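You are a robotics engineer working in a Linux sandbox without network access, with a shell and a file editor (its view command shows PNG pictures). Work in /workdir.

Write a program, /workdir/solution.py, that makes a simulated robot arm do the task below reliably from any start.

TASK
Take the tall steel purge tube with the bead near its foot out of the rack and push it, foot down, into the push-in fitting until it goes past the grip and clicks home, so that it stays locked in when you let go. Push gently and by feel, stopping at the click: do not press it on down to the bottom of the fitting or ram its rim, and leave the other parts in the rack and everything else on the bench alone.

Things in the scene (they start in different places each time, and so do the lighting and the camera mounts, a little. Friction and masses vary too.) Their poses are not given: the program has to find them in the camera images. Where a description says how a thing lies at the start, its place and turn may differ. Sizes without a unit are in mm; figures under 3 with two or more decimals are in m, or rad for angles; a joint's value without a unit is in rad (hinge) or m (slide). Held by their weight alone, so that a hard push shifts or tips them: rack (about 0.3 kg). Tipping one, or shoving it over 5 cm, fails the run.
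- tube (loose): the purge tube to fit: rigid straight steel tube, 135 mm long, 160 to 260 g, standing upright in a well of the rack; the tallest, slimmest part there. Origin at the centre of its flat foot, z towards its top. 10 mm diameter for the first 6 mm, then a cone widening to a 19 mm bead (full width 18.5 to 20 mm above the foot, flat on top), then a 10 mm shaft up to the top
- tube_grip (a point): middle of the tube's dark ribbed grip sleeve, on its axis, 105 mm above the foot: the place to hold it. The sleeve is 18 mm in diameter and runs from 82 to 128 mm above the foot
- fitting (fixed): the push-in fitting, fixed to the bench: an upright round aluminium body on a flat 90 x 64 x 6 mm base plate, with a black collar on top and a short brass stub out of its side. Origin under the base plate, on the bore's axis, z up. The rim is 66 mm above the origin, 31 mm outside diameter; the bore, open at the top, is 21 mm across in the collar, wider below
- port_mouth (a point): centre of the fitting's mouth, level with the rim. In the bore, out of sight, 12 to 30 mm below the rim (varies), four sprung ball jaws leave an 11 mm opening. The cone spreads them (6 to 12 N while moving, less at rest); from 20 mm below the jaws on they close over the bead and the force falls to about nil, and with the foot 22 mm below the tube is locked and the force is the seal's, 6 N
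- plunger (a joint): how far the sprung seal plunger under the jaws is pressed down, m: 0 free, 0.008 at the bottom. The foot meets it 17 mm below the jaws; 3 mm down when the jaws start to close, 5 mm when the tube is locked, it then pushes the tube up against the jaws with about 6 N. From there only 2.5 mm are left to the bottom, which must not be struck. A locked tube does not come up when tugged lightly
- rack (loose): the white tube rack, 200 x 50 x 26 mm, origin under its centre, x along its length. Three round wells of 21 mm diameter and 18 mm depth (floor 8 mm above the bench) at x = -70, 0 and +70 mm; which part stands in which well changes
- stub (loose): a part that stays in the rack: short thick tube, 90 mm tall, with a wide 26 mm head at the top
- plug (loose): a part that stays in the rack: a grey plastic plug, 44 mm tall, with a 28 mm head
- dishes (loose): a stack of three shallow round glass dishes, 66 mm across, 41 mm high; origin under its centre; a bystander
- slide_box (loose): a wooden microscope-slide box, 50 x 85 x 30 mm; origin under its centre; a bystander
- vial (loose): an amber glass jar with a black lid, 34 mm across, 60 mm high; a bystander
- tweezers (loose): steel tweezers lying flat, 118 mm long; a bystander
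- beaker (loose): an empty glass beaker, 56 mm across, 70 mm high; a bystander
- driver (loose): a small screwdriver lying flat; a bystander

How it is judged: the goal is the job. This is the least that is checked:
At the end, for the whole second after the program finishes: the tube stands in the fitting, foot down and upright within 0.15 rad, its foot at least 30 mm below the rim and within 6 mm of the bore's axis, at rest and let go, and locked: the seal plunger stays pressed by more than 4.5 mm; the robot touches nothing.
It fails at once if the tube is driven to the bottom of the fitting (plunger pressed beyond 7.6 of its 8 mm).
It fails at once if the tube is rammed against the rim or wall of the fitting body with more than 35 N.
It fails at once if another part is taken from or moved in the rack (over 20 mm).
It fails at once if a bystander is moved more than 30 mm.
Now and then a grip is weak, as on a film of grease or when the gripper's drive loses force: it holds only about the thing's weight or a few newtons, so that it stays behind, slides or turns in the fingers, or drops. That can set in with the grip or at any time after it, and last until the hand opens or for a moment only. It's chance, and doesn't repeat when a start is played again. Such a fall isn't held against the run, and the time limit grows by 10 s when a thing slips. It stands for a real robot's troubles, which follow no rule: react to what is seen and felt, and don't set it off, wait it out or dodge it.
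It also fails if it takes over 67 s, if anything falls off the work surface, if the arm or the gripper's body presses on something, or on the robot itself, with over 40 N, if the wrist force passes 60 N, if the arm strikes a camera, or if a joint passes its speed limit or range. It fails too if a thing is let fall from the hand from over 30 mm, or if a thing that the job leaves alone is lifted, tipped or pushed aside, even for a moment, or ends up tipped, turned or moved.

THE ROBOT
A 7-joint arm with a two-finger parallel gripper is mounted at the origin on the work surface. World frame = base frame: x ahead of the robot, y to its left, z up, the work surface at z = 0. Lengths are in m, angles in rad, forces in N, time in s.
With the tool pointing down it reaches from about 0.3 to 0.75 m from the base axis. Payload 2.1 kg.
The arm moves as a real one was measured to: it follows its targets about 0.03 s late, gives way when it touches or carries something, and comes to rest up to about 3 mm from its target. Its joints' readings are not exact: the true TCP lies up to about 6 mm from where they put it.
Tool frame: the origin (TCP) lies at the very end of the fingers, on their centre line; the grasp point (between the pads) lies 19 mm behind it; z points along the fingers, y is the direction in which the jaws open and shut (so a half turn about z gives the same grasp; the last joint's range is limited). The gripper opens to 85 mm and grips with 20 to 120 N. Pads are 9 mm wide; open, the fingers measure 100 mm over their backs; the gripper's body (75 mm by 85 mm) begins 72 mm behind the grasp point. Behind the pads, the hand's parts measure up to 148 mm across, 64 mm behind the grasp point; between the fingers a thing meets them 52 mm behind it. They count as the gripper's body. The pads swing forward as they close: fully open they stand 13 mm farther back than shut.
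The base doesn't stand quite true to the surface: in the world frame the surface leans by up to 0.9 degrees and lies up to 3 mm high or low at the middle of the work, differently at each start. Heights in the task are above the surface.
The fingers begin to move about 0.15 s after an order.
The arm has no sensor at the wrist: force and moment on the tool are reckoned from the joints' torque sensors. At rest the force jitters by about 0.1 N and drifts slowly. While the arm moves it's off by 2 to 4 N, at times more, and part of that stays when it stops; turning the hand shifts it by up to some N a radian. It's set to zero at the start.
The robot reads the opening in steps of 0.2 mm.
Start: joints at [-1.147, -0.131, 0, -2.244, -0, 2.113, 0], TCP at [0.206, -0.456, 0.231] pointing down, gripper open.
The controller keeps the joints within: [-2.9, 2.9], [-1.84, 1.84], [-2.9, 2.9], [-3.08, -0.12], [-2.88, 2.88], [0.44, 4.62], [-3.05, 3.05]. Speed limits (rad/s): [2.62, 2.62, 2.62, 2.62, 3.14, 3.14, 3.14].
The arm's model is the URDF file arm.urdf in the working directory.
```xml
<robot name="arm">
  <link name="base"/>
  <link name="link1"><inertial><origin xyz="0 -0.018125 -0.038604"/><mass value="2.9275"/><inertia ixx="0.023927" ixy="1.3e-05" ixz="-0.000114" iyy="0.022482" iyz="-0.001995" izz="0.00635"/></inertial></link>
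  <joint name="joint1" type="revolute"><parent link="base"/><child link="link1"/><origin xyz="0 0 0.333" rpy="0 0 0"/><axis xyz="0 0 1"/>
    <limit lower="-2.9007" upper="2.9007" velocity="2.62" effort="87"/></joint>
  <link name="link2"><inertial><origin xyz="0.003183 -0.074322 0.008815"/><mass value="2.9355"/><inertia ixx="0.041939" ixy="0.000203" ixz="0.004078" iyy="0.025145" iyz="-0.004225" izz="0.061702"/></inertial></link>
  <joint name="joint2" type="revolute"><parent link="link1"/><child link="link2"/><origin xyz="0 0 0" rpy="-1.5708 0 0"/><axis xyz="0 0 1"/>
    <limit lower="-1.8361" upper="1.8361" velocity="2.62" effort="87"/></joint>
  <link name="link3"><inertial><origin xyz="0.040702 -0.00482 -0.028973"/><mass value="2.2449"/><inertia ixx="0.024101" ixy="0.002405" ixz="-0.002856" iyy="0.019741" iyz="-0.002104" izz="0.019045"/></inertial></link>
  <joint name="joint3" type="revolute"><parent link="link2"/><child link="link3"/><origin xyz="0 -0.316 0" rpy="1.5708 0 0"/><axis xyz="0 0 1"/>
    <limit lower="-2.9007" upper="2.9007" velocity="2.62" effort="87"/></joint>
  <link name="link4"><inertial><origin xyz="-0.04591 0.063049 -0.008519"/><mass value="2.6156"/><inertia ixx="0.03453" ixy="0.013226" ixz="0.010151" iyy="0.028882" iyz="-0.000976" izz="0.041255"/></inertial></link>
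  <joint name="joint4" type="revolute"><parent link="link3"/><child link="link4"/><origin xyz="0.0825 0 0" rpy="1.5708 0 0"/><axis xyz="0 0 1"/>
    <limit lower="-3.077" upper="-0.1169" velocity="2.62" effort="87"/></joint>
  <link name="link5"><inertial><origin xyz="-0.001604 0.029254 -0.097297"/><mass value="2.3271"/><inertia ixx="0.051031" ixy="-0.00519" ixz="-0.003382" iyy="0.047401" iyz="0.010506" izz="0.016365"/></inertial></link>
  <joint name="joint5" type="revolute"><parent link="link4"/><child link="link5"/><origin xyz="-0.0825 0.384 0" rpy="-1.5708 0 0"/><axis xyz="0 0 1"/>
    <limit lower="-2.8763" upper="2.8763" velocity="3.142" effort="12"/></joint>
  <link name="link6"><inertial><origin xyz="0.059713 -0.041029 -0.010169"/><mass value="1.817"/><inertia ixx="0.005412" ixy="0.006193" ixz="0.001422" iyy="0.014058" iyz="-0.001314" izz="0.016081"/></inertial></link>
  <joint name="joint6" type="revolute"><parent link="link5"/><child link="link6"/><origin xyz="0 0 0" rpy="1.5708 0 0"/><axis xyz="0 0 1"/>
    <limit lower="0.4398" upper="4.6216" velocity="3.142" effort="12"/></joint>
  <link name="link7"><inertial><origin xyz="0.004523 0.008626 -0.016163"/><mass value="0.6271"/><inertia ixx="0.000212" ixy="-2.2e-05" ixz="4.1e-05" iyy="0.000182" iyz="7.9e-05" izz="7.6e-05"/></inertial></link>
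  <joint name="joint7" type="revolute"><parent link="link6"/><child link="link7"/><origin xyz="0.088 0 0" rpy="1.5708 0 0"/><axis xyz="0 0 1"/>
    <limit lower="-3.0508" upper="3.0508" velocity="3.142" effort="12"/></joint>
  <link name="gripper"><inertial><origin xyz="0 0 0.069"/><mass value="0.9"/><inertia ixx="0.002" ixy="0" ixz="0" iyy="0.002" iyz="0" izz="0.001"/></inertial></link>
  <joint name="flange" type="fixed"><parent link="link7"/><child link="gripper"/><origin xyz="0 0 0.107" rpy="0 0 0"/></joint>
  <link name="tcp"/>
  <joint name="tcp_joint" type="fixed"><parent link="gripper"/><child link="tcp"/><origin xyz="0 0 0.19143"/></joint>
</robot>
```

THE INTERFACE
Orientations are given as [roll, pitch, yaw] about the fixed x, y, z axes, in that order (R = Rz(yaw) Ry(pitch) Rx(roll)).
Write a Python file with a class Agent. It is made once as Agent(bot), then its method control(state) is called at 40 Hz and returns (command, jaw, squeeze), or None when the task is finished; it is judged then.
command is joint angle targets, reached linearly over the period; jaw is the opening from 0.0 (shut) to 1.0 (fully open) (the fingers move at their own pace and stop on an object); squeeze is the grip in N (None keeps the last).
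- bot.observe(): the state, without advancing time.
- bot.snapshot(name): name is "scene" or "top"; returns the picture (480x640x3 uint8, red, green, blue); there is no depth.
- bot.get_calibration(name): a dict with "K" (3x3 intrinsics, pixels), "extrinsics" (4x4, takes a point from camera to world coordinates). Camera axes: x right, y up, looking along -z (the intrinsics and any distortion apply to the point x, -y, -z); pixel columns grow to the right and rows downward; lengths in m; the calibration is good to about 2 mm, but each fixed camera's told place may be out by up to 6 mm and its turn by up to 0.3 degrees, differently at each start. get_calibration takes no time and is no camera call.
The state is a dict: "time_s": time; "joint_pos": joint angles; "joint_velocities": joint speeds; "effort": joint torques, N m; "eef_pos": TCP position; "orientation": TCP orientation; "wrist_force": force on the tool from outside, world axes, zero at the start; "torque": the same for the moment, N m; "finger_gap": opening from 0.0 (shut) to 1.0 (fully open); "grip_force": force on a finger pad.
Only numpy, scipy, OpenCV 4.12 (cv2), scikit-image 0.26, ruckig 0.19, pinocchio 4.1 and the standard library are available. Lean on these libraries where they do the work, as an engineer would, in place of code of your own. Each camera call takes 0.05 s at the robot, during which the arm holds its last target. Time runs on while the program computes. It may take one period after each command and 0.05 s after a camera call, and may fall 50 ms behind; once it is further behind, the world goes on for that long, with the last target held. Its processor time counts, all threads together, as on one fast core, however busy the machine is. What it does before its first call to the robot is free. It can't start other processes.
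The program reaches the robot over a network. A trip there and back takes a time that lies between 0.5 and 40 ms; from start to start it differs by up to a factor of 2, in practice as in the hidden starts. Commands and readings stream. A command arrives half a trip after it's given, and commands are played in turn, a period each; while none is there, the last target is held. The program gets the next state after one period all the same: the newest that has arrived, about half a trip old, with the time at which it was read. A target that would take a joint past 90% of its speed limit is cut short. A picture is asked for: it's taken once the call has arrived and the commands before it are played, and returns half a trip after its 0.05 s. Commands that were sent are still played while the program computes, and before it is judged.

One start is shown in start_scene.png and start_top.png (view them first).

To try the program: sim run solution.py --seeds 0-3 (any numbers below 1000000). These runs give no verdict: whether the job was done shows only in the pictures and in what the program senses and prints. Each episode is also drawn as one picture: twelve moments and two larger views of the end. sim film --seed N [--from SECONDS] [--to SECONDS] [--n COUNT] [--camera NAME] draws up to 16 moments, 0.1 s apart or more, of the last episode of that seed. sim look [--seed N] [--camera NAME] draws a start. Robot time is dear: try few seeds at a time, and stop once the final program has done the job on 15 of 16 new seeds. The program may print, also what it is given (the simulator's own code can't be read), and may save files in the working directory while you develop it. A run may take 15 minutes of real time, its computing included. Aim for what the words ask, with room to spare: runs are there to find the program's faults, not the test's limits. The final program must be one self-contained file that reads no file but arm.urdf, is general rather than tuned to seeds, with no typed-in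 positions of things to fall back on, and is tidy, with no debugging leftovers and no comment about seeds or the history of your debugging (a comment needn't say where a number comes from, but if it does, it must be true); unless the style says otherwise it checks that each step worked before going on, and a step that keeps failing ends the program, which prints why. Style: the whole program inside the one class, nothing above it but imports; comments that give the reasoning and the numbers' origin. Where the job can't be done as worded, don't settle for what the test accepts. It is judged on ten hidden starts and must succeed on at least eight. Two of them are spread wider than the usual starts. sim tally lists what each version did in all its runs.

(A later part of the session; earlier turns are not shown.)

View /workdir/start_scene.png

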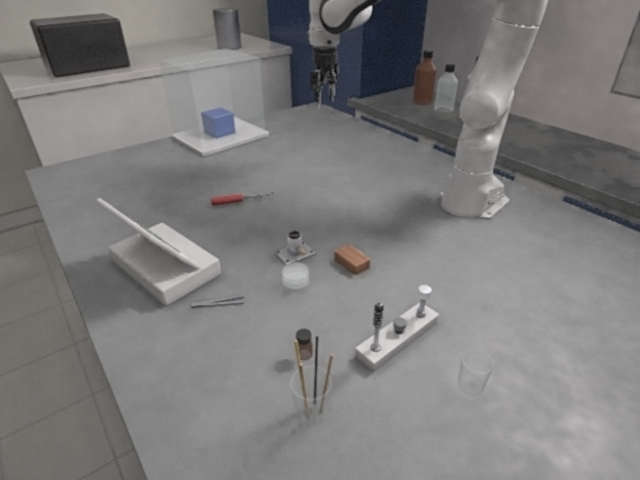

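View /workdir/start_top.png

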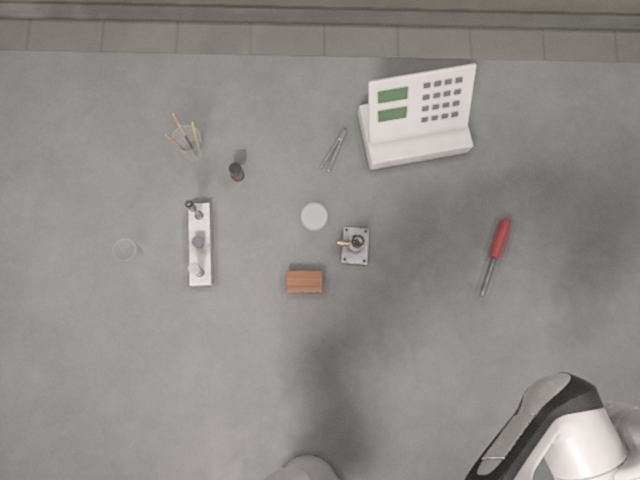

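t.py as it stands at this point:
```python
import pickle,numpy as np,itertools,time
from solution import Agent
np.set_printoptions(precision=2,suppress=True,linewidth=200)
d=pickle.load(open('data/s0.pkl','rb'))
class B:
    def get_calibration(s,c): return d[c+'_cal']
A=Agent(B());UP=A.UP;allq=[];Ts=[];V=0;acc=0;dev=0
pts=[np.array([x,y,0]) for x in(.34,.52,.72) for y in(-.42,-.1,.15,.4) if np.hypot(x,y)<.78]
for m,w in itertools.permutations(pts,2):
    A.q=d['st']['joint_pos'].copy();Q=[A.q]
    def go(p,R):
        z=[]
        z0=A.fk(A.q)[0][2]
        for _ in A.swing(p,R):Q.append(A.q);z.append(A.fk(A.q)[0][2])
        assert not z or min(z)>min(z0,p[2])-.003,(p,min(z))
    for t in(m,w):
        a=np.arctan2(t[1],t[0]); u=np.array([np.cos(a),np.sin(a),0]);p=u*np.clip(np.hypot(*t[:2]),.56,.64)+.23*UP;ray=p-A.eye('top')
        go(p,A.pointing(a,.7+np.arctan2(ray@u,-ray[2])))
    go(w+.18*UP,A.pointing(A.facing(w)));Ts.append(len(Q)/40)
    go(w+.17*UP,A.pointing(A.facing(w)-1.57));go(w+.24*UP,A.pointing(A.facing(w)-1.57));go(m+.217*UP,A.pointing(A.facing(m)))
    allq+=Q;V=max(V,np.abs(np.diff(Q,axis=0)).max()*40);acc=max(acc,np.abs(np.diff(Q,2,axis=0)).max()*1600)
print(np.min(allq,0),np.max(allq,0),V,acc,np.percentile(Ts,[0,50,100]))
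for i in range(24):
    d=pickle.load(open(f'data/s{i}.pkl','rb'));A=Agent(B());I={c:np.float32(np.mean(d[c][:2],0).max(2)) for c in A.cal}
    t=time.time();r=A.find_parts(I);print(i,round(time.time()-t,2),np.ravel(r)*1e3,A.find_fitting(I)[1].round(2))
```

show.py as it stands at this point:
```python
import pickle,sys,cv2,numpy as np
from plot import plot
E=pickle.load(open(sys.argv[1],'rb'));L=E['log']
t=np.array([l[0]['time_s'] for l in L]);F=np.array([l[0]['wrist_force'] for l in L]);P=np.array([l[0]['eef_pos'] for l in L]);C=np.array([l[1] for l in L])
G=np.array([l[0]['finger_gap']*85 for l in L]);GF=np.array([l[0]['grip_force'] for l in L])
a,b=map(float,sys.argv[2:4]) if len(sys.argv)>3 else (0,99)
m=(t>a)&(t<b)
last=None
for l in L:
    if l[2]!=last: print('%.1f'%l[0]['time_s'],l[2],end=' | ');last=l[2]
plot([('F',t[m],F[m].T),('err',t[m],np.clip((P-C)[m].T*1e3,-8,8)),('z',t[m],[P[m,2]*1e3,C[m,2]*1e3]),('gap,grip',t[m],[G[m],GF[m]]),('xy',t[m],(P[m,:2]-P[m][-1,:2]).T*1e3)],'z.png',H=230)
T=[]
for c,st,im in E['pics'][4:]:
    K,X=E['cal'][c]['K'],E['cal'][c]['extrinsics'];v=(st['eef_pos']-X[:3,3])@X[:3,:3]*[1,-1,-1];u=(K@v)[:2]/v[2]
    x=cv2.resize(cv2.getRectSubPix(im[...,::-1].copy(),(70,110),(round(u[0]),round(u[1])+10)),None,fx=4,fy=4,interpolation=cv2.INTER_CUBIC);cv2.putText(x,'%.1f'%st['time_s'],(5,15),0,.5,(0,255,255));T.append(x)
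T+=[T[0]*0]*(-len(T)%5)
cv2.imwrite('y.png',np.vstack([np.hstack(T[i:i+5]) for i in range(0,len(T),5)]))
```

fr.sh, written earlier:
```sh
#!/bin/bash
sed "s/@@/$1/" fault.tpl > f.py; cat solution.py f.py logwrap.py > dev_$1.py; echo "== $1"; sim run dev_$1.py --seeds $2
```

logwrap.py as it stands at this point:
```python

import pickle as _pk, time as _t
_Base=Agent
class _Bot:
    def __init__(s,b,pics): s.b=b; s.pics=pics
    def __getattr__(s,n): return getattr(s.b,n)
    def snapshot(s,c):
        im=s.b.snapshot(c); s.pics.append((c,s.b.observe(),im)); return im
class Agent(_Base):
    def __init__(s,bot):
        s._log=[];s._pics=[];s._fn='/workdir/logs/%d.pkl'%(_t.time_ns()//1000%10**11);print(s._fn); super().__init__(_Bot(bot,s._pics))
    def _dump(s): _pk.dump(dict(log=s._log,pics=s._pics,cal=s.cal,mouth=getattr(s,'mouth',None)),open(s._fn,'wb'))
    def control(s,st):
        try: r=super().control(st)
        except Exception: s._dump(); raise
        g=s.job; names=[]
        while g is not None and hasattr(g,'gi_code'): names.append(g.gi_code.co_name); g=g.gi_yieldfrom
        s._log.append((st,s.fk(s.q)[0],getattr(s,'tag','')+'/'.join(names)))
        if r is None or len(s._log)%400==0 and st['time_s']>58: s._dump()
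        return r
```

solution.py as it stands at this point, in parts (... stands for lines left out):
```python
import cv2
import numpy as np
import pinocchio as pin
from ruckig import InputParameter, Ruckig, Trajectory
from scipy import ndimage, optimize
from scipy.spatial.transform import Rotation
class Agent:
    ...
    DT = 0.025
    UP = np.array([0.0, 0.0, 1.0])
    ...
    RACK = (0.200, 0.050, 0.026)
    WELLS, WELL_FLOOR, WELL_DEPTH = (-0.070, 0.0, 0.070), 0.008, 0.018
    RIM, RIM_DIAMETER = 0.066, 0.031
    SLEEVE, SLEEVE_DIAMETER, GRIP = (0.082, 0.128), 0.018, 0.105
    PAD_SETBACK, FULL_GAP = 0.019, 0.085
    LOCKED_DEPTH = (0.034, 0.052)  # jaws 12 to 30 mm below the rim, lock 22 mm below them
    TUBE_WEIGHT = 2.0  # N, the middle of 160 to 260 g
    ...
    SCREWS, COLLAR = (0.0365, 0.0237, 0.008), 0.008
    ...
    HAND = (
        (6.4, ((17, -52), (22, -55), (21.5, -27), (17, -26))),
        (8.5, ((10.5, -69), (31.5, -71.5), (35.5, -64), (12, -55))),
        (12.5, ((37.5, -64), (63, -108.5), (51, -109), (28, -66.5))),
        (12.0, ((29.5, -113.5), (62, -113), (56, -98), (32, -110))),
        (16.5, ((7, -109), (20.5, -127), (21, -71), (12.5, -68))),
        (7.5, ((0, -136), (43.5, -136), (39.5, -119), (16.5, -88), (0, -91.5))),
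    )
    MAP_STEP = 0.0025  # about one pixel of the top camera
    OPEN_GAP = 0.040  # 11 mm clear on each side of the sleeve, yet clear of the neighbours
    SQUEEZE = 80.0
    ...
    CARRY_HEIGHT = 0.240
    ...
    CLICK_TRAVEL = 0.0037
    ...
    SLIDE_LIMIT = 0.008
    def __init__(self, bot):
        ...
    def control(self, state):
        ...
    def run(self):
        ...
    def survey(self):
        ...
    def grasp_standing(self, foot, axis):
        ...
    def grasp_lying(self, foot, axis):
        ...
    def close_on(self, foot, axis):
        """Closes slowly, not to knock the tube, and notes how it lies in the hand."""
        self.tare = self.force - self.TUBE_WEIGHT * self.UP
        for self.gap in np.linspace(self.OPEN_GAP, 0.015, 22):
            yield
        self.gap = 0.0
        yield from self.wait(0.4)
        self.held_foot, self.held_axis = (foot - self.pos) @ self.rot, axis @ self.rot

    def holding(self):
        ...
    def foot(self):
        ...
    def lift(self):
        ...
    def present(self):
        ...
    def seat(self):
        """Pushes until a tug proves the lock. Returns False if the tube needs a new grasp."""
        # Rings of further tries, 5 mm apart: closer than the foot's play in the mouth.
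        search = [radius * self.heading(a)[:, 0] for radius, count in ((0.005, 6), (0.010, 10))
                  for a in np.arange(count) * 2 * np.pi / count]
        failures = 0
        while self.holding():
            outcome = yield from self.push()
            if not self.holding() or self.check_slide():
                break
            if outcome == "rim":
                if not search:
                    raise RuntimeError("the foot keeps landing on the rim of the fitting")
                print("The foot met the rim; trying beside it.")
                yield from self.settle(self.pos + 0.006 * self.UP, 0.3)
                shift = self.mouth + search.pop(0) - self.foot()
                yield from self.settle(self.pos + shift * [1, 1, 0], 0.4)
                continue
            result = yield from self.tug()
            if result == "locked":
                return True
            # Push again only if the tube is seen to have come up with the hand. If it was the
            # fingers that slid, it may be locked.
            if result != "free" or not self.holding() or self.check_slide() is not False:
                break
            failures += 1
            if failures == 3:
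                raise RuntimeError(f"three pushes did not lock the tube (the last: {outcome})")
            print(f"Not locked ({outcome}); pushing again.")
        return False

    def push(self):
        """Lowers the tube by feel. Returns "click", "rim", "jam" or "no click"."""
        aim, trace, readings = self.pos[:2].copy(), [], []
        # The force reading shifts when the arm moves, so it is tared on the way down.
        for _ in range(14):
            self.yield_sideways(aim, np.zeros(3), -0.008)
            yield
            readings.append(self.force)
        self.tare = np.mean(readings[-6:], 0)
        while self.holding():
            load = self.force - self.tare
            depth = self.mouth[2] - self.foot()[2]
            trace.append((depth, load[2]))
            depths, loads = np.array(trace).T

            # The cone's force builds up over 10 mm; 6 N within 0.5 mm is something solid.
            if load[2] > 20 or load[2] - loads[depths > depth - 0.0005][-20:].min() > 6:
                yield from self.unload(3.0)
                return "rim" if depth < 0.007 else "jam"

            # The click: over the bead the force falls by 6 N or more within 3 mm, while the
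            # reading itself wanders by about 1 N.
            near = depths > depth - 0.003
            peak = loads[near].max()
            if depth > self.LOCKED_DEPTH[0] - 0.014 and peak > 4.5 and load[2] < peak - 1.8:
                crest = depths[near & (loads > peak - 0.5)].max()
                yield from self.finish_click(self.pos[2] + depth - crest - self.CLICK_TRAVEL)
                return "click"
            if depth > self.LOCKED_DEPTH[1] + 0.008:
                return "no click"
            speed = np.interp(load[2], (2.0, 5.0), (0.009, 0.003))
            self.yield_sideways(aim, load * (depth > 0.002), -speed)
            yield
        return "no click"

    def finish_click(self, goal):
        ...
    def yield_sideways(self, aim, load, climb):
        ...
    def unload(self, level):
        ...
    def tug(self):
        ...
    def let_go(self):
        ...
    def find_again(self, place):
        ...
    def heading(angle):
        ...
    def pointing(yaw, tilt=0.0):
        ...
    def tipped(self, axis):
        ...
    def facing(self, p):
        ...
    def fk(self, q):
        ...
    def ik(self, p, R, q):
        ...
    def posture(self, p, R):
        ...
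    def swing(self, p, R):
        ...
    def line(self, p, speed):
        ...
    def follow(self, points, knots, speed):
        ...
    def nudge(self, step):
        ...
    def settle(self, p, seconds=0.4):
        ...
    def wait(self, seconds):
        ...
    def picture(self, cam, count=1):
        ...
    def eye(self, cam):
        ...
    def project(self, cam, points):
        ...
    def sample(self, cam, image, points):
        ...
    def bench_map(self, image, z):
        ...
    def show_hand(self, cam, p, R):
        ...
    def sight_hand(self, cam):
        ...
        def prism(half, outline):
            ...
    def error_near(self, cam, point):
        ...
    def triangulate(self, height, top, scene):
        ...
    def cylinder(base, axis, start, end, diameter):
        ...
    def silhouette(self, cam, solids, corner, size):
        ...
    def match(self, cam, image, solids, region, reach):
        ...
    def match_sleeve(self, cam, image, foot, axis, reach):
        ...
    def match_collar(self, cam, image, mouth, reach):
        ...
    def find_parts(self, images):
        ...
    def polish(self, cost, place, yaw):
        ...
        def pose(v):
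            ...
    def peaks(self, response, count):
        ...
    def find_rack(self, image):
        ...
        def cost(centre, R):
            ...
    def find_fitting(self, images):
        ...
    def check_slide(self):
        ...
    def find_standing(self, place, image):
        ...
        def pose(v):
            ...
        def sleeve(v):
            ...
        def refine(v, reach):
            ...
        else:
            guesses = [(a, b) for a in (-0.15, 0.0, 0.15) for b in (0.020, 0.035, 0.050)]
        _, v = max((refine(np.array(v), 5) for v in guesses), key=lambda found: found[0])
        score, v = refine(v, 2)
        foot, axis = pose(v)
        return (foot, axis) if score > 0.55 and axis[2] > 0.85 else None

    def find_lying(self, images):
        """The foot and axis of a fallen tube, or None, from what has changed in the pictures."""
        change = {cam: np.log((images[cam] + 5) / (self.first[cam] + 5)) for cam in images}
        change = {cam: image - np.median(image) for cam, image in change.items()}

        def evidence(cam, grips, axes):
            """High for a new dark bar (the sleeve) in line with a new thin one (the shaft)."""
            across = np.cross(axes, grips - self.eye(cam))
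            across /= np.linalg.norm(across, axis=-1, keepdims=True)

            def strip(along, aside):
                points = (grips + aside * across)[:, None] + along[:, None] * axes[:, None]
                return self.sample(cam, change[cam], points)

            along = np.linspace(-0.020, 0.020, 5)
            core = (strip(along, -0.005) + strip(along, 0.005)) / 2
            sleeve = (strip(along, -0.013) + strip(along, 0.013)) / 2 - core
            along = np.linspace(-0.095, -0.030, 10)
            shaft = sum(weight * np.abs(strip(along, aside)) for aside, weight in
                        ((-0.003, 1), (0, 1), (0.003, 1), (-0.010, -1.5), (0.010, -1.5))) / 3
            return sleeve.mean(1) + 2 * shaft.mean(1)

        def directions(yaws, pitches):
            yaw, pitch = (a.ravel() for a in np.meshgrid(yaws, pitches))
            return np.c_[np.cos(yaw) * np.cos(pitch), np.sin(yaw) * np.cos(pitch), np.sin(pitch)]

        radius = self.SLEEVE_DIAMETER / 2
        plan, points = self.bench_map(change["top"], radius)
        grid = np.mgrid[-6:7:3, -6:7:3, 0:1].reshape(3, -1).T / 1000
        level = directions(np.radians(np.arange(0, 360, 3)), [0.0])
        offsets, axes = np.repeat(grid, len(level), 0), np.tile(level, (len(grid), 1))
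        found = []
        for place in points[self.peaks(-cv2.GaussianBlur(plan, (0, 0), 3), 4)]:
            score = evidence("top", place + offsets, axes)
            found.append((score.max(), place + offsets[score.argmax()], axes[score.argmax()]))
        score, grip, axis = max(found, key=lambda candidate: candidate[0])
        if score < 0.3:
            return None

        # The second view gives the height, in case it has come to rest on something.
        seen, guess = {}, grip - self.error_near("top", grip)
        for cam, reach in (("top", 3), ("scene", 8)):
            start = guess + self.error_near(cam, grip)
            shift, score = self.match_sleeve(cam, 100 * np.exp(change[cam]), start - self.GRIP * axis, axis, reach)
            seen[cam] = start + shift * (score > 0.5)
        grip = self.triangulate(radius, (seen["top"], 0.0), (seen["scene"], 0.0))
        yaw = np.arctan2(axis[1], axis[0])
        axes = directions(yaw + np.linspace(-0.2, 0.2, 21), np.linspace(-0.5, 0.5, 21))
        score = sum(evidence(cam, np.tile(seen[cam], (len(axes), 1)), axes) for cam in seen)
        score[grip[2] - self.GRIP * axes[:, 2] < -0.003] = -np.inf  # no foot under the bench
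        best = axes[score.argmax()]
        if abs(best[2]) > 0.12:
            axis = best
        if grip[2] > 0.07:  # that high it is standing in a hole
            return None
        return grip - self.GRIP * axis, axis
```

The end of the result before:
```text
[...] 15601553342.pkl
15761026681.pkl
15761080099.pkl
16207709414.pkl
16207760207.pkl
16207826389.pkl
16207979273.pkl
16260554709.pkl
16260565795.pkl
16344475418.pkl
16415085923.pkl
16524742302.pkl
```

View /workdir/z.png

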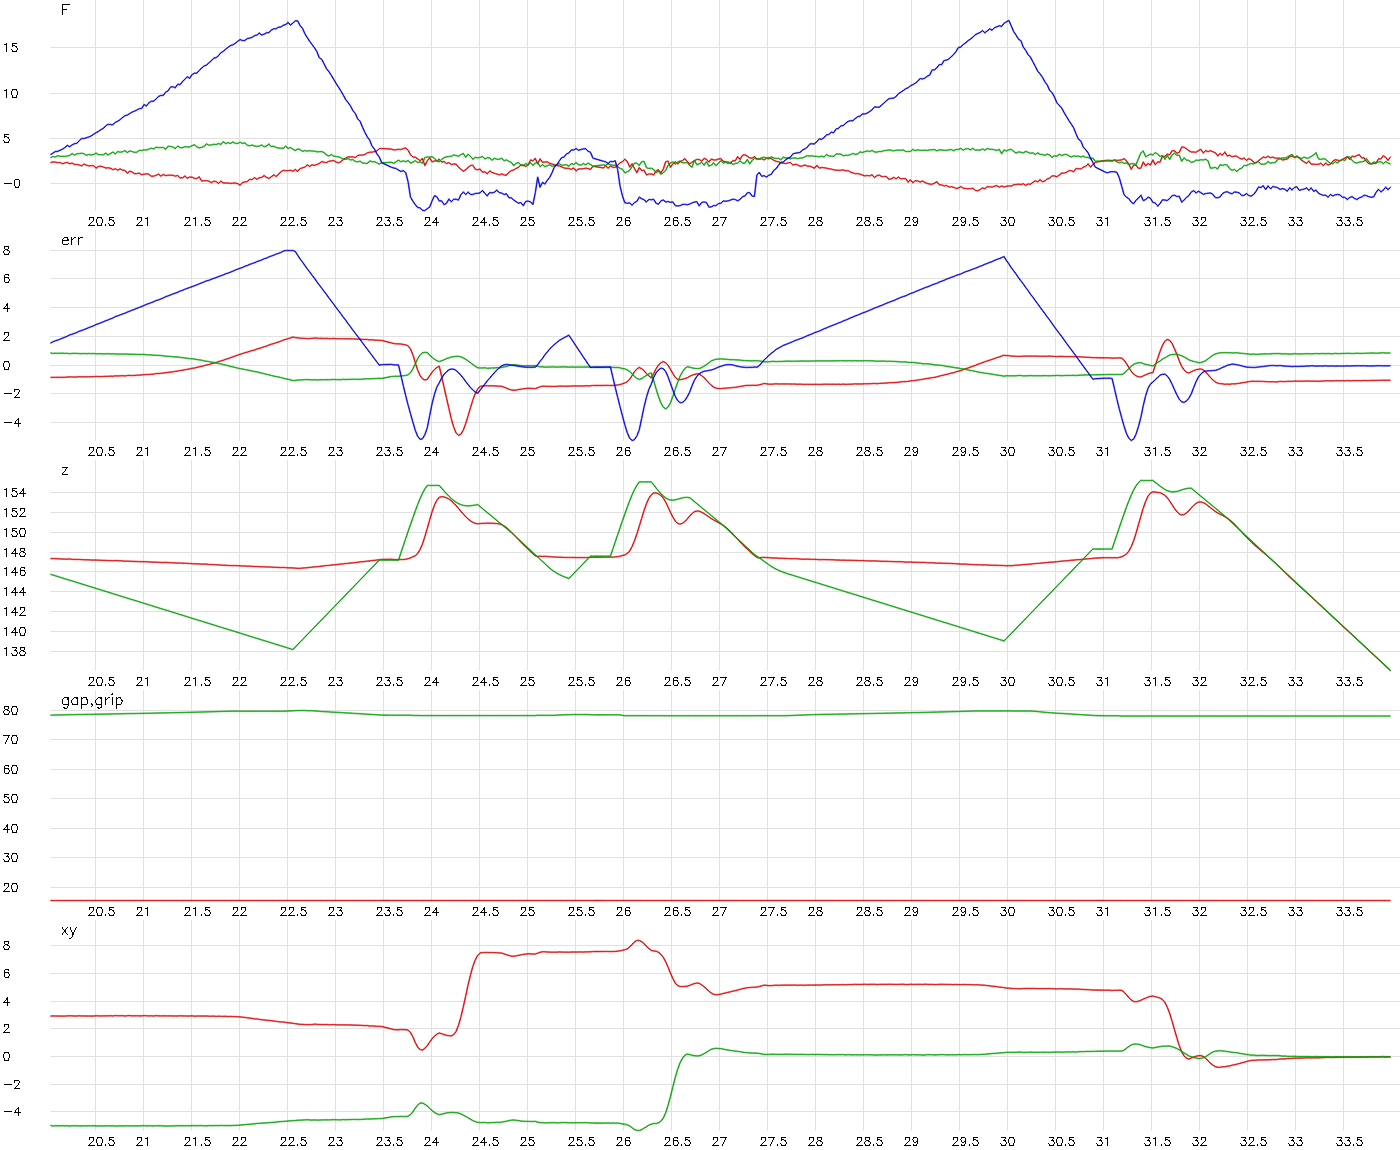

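```bash
cd /workdir; sim film --seed 10 --from 11 --to 33 --n 12; cat > t.py <<'E'
import pickle,numpy as np,cv2,sys
E=pickle.load(open('logs/16415085923.pkl','rb'));P=E['pics']
r=[]
for c,u in(('top',(235,225)),('scene',(335,310))):
    I=[p[2] for p in P if p[0]==c];a,b=I[0],I[-1]
    ch=np.log((b.max(2)+5.)/(a.max(2)+5.))
    r.append(np.hstack([cv2.resize(x[u[1]-50:u[1]+50,u[0]-60:u[0]+60],None,fx=5,fy=5,interpolation=cv2.INTER_CUBIC) for x in(b[...,::-1],np.dstack([np.uint8(np.clip(128+ch*128,0,255))]*3))]))
cv2.imwrite('z.png',np.vstack(r))
E
python t.py
```

View /workdir/z.png

View /workdir/pics/part_10_0.png

```text
picture: /workdir/pics/part_1_10.png
```

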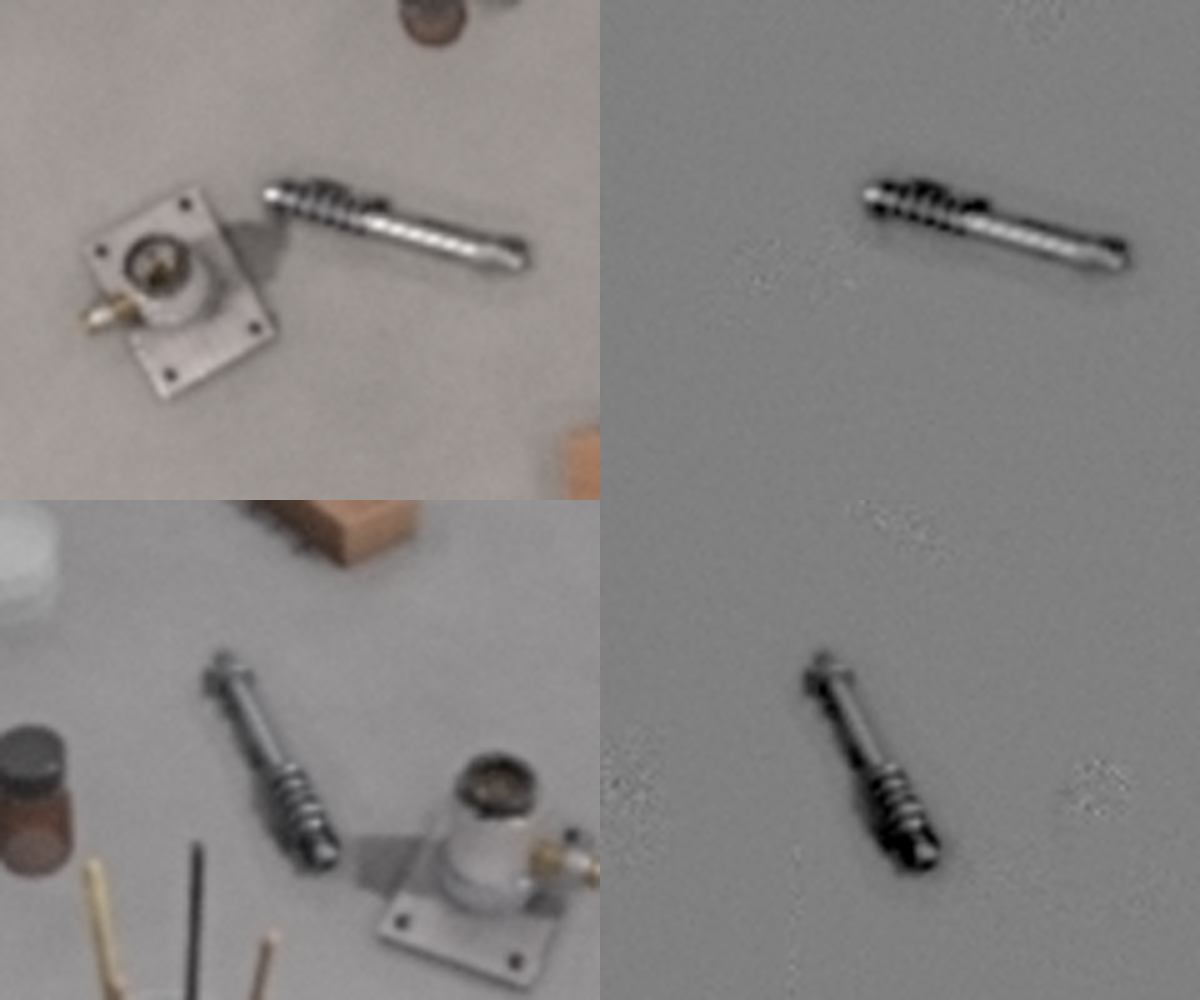

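```text
The path /workdir/pics/part_10_0.png does not exist. Please provide a valid path.
```

View /workdir/pics/part_1_10.png

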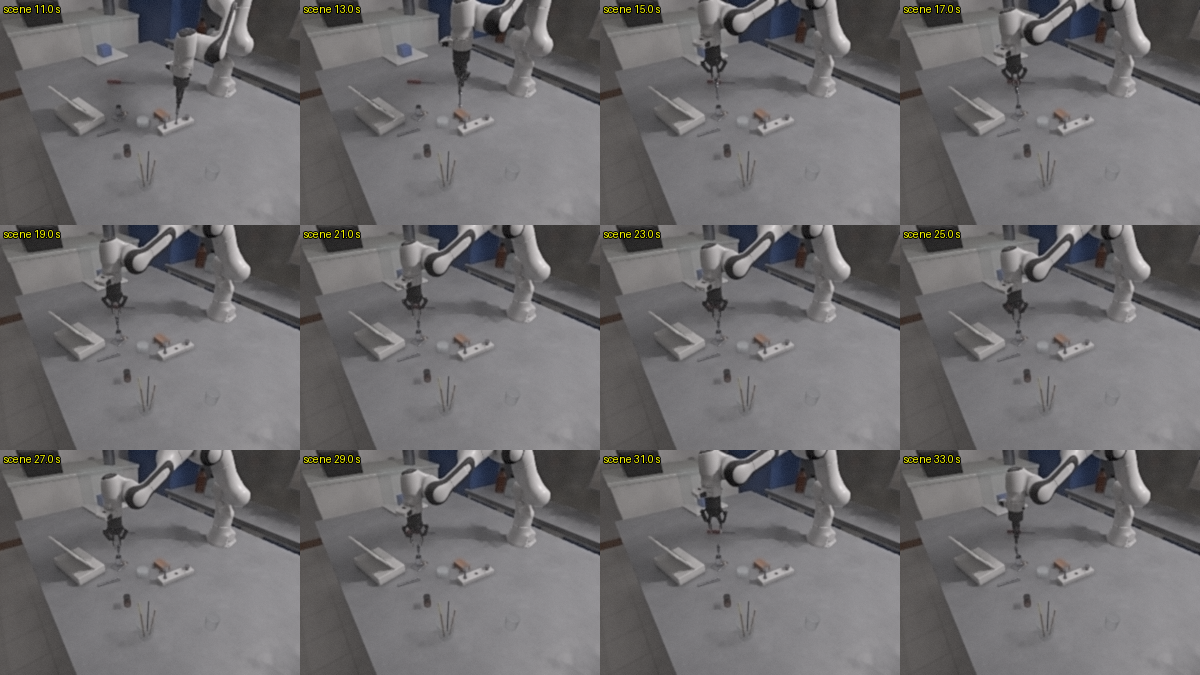

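```bash
cd /workdir; python - <<'E'
s=open('solution.py').read()
s=s[:s.index("    def find_lying")]+'''    def find_lying(self, images):
        """The foot and axis of a tube lying on the bench, or None: the tube's outline is fitted
        to what has changed in both pictures, and its darker end is the sleeve."""
        changed, darker = {}, {}
        for cam, image in images.items():
            ratio = np.log((image + 5) / (self.first[cam] + 5))
            ratio -= np.median(ratio)
            changed[cam] = cv2.morphologyEx(np.minimum(np.abs(ratio) / 0.2, 1), cv2.MORPH_CLOSE, np.ones((3, 3)))
            darker[cam] = np.clip(-cv2.morphologyEx(ratio, cv2.MORPH_OPEN, np.ones((3, 3))), 0, 0.6)

        def marks(alongs, asides):
            """Points in the tube's plane, given in mm from its foot, taken from its middle."""
            return np.array([(along - 67.5, aside, 0) for along in alongs for aside in asides]) / 1000

        sleeve, shaft = marks(range(86, 128, 8), (-5, 5)), marks(range(4, 80, 8), (-2, 2))
        beside = np.vstack([marks(range(30, 78, 8), (-11, 11)), marks(range(86, 128, 8), (-15, 15))])
        beyond = marks((-8, -4, 139, 143), (-3, 3))

        def evidence(cam, middle, R):
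            def mean(image, points):
                points = middle[..., None, :] + points @ np.swapaxes(R, -1, -2)
                return self.sample(cam, image[cam], points + self.error_near(cam, place)).mean(-1)

            inside = mean(changed, sleeve) + mean(changed, shaft)
            outside = mean(changed, beside) + mean(changed, beyond)
            return (inside - outside + mean(darker, sleeve) - mean(darker, shaft)) / 2

        height = (self.well[2] - self.WELL_FLOOR + self.mouth[2] - self.RIM + self.SLEEVE_DIAMETER) / 2
        plan, points = self.bench_map(changed["top"], height)
        grid = np.mgrid[-20:21:4, -20:21:4, 0:1].reshape(3, -1).T / 1000
        yaws = np.radians(np.arange(0, 360, 5))
        turns = np.array([self.heading(yaw) for yaw in yaws])
        found = []
        for place in points[self.peaks(cv2.GaussianBlur(plan, (0, 0), 16), 3)]:
            fit = sum(evidence(cam, place + grid[:, None], turns) for cam in images)
            i, k = np.unravel_index(fit.argmax(), fit.shape)
            found.append((fit.max(), place + grid[i], yaws[k]))
        _, place, yaw = max(found, key=lambda candidate: candidate[0])
        middle, R = self.polish(lambda p, R: -sum(evidence(cam, p, R) for cam in images), place, yaw)
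        return (middle - 0.0675 * R[:, 0], R[:, 0]) if evidence("top", middle, R) > 0.6 else None
'''
s=s.replace('''            # The cone's force builds up over 10 mm; 6 N within 0.5 mm is something solid.
            if load[2] > 20 or load[2] - loads[depths > depth - 0.0005][-20:].min() > 6:
                yield from self.unload(3.0)
                return "rim" if depth < 0.007 else "jam"
''','''            # The cone's force builds up over 10 mm; 6 N within 0.7 mm is something solid.
            if load[2] > 18 or load[2] - loads[depths > depth - 0.0007].min() > 6:
                yield from self.unload(3.0)
                return "rim" if depth < 0.009 else "jam"
''')
s=s.replace('''                yield from self.settle(self.pos + 0.006 * self.UP, 0.3)
                shift = self.mouth + search.pop(0) - self.foot()
                yield from self.settle(self.pos + shift * [1, 1, 0], 0.4)
''','''                yield from self.line(self.fk(self.q)[0] + 0.006 * self.UP, 0.05)
                shift = self.mouth + search.pop(0) - self.foot()
                yield from self.line(self.fk(self.q)[0] + shift * [1, 1, 0], 0.05)
                yield from self.wait(0.15)
''')
s=s.replace('''        self.held_foot, self.held_axis = (foot - self.pos) @ self.rot, axis @ self.rot
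''','''        # The jaws have centred it and squared it in their own direction.
        self.held_foot, self.held_axis = (v @ self.rot * [1, 0, 1] for v in (foot - self.pos, axis))
        self.held_axis /= np.linalg.norm(self.held_axis)
''')
open('solution.py','w').write(s)
s=open('logwrap.py').read()
s=s.replace("if r is None or len(s._log)%400==0 and st['time_s']>58: s._dump()","if r is None or (getattr(s,'MODE',0) and len(s._pics)!=getattr(s,'_np',0) and st['time_s']>14): s._dump(); s._np=len(s._pics)")
open('logwrap.py','w').write(s)
E
cat > ly.py <<'E'
import pickle,numpy as np,cv2,sys,time
from solution import Agent
E=pickle.load(open(sys.argv[1],'rb'));P=E['pics']
class B:
    def get_calibration(s,c): return E['cal'][c]
    def snapshot(s,c): return s.im
b=B();A=Agent(b)
from scipy.spatial.transform import Rotation as Rot
g=lambda p:np.float32(p[2].max(2))
A.first={c:g([p for p in P if p[0]==c][0]) for c in A.cal}
def hand(p):
    b.im=p[2];A.pos=p[1]['eef_pos'];A.rot=Rot.from_euler('xyz',p[1]['orientation']).as_matrix()
    x=A.sight_hand(p[0])
    try:
        while 1: next(x)
    except StopIteration as e: return e.value
well,sl,base,col=A.find_parts(A.first)
A.top_errors=[(base,hand(P[4])),(well,hand(P[5]))];A.scene_error=hand(P[6])
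A.well=A.triangulate(.008,(well,.018),(sl,.105));A.mouth=E['mouth'];A.scene_error=hand(P[7]) if hand(P[7]) is not None else A.scene_error
if __name__=='__main__':
  k=max(i for i,p in enumerate(P) if p[0]=='top');I={'top':g(P[k]),'scene':g(P[k+1])}
  t=time.time();r=A.find_lying(I);print(r,time.time()-t);out=[]
  for c,p in(('top',P[k]),('scene',P[k+1])):
    u=A.project(c,r[0]+A.error_near(c,r[0])+np.outer([0,.082,.128,.135],r[1]));o=np.int32(u.mean(0))-50
    im=cv2.resize(p[2][o[1]:o[1]+100,o[0]:o[0]+100,::-1],None,fx=5,fy=5,interpolation=cv2.INTER_CUBIC)
    for x in u: cv2.circle(im,np.int32((x-o+.5)*5),3,(0,255,0),-1)
    out.append(im)
  cv2.imwrite('z.png',np.hstack(out))
E
python ly.py logs/16415085923.pkl; ./fr.sh push 10; python show.py $(ls logs/*|tail -1) >/dev/null 2>&1; cp z.png z2.png;python ly.py logs/16415085923.pkl
```

View /workdir/z.png

View /workdir/y.png

```text
(array([0.60726368, 0.08921156, 0.00658381]), array([0.38471884, 0.92303381, 0.        ])) 0.7310810089111328
== push
seed 10: stopped at 40.74 s: the force at the wrist passed 60 N (40.74 s, 0.7 s of it while the program computed)
  peaks (forces smoothed over 0.04 s; joint_speed as a share of its limit): {'wrist_N': 60.14, 'joint_speed': 0.46}
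  printed:
    /workdir/logs/16677426157.pkl
      push no click depth 60.0 t 33.9
      tug free t 36.0
    The tube has slid -17 mm in the fingers.
    The tube is not held firmly; looking for it to grasp it again.
      found fitting [ 671.7 -156.     9.3] [-0.036  0.017  0.999] t 37.9
seed 10 drawn, picture: /workdir/pics/film_43_10.png
1 run
(array([0.60726368, 0.08921156, 0.00658381]), array([0.38471884, 0.92303381, 0.        ])) 0.673652172088623
```

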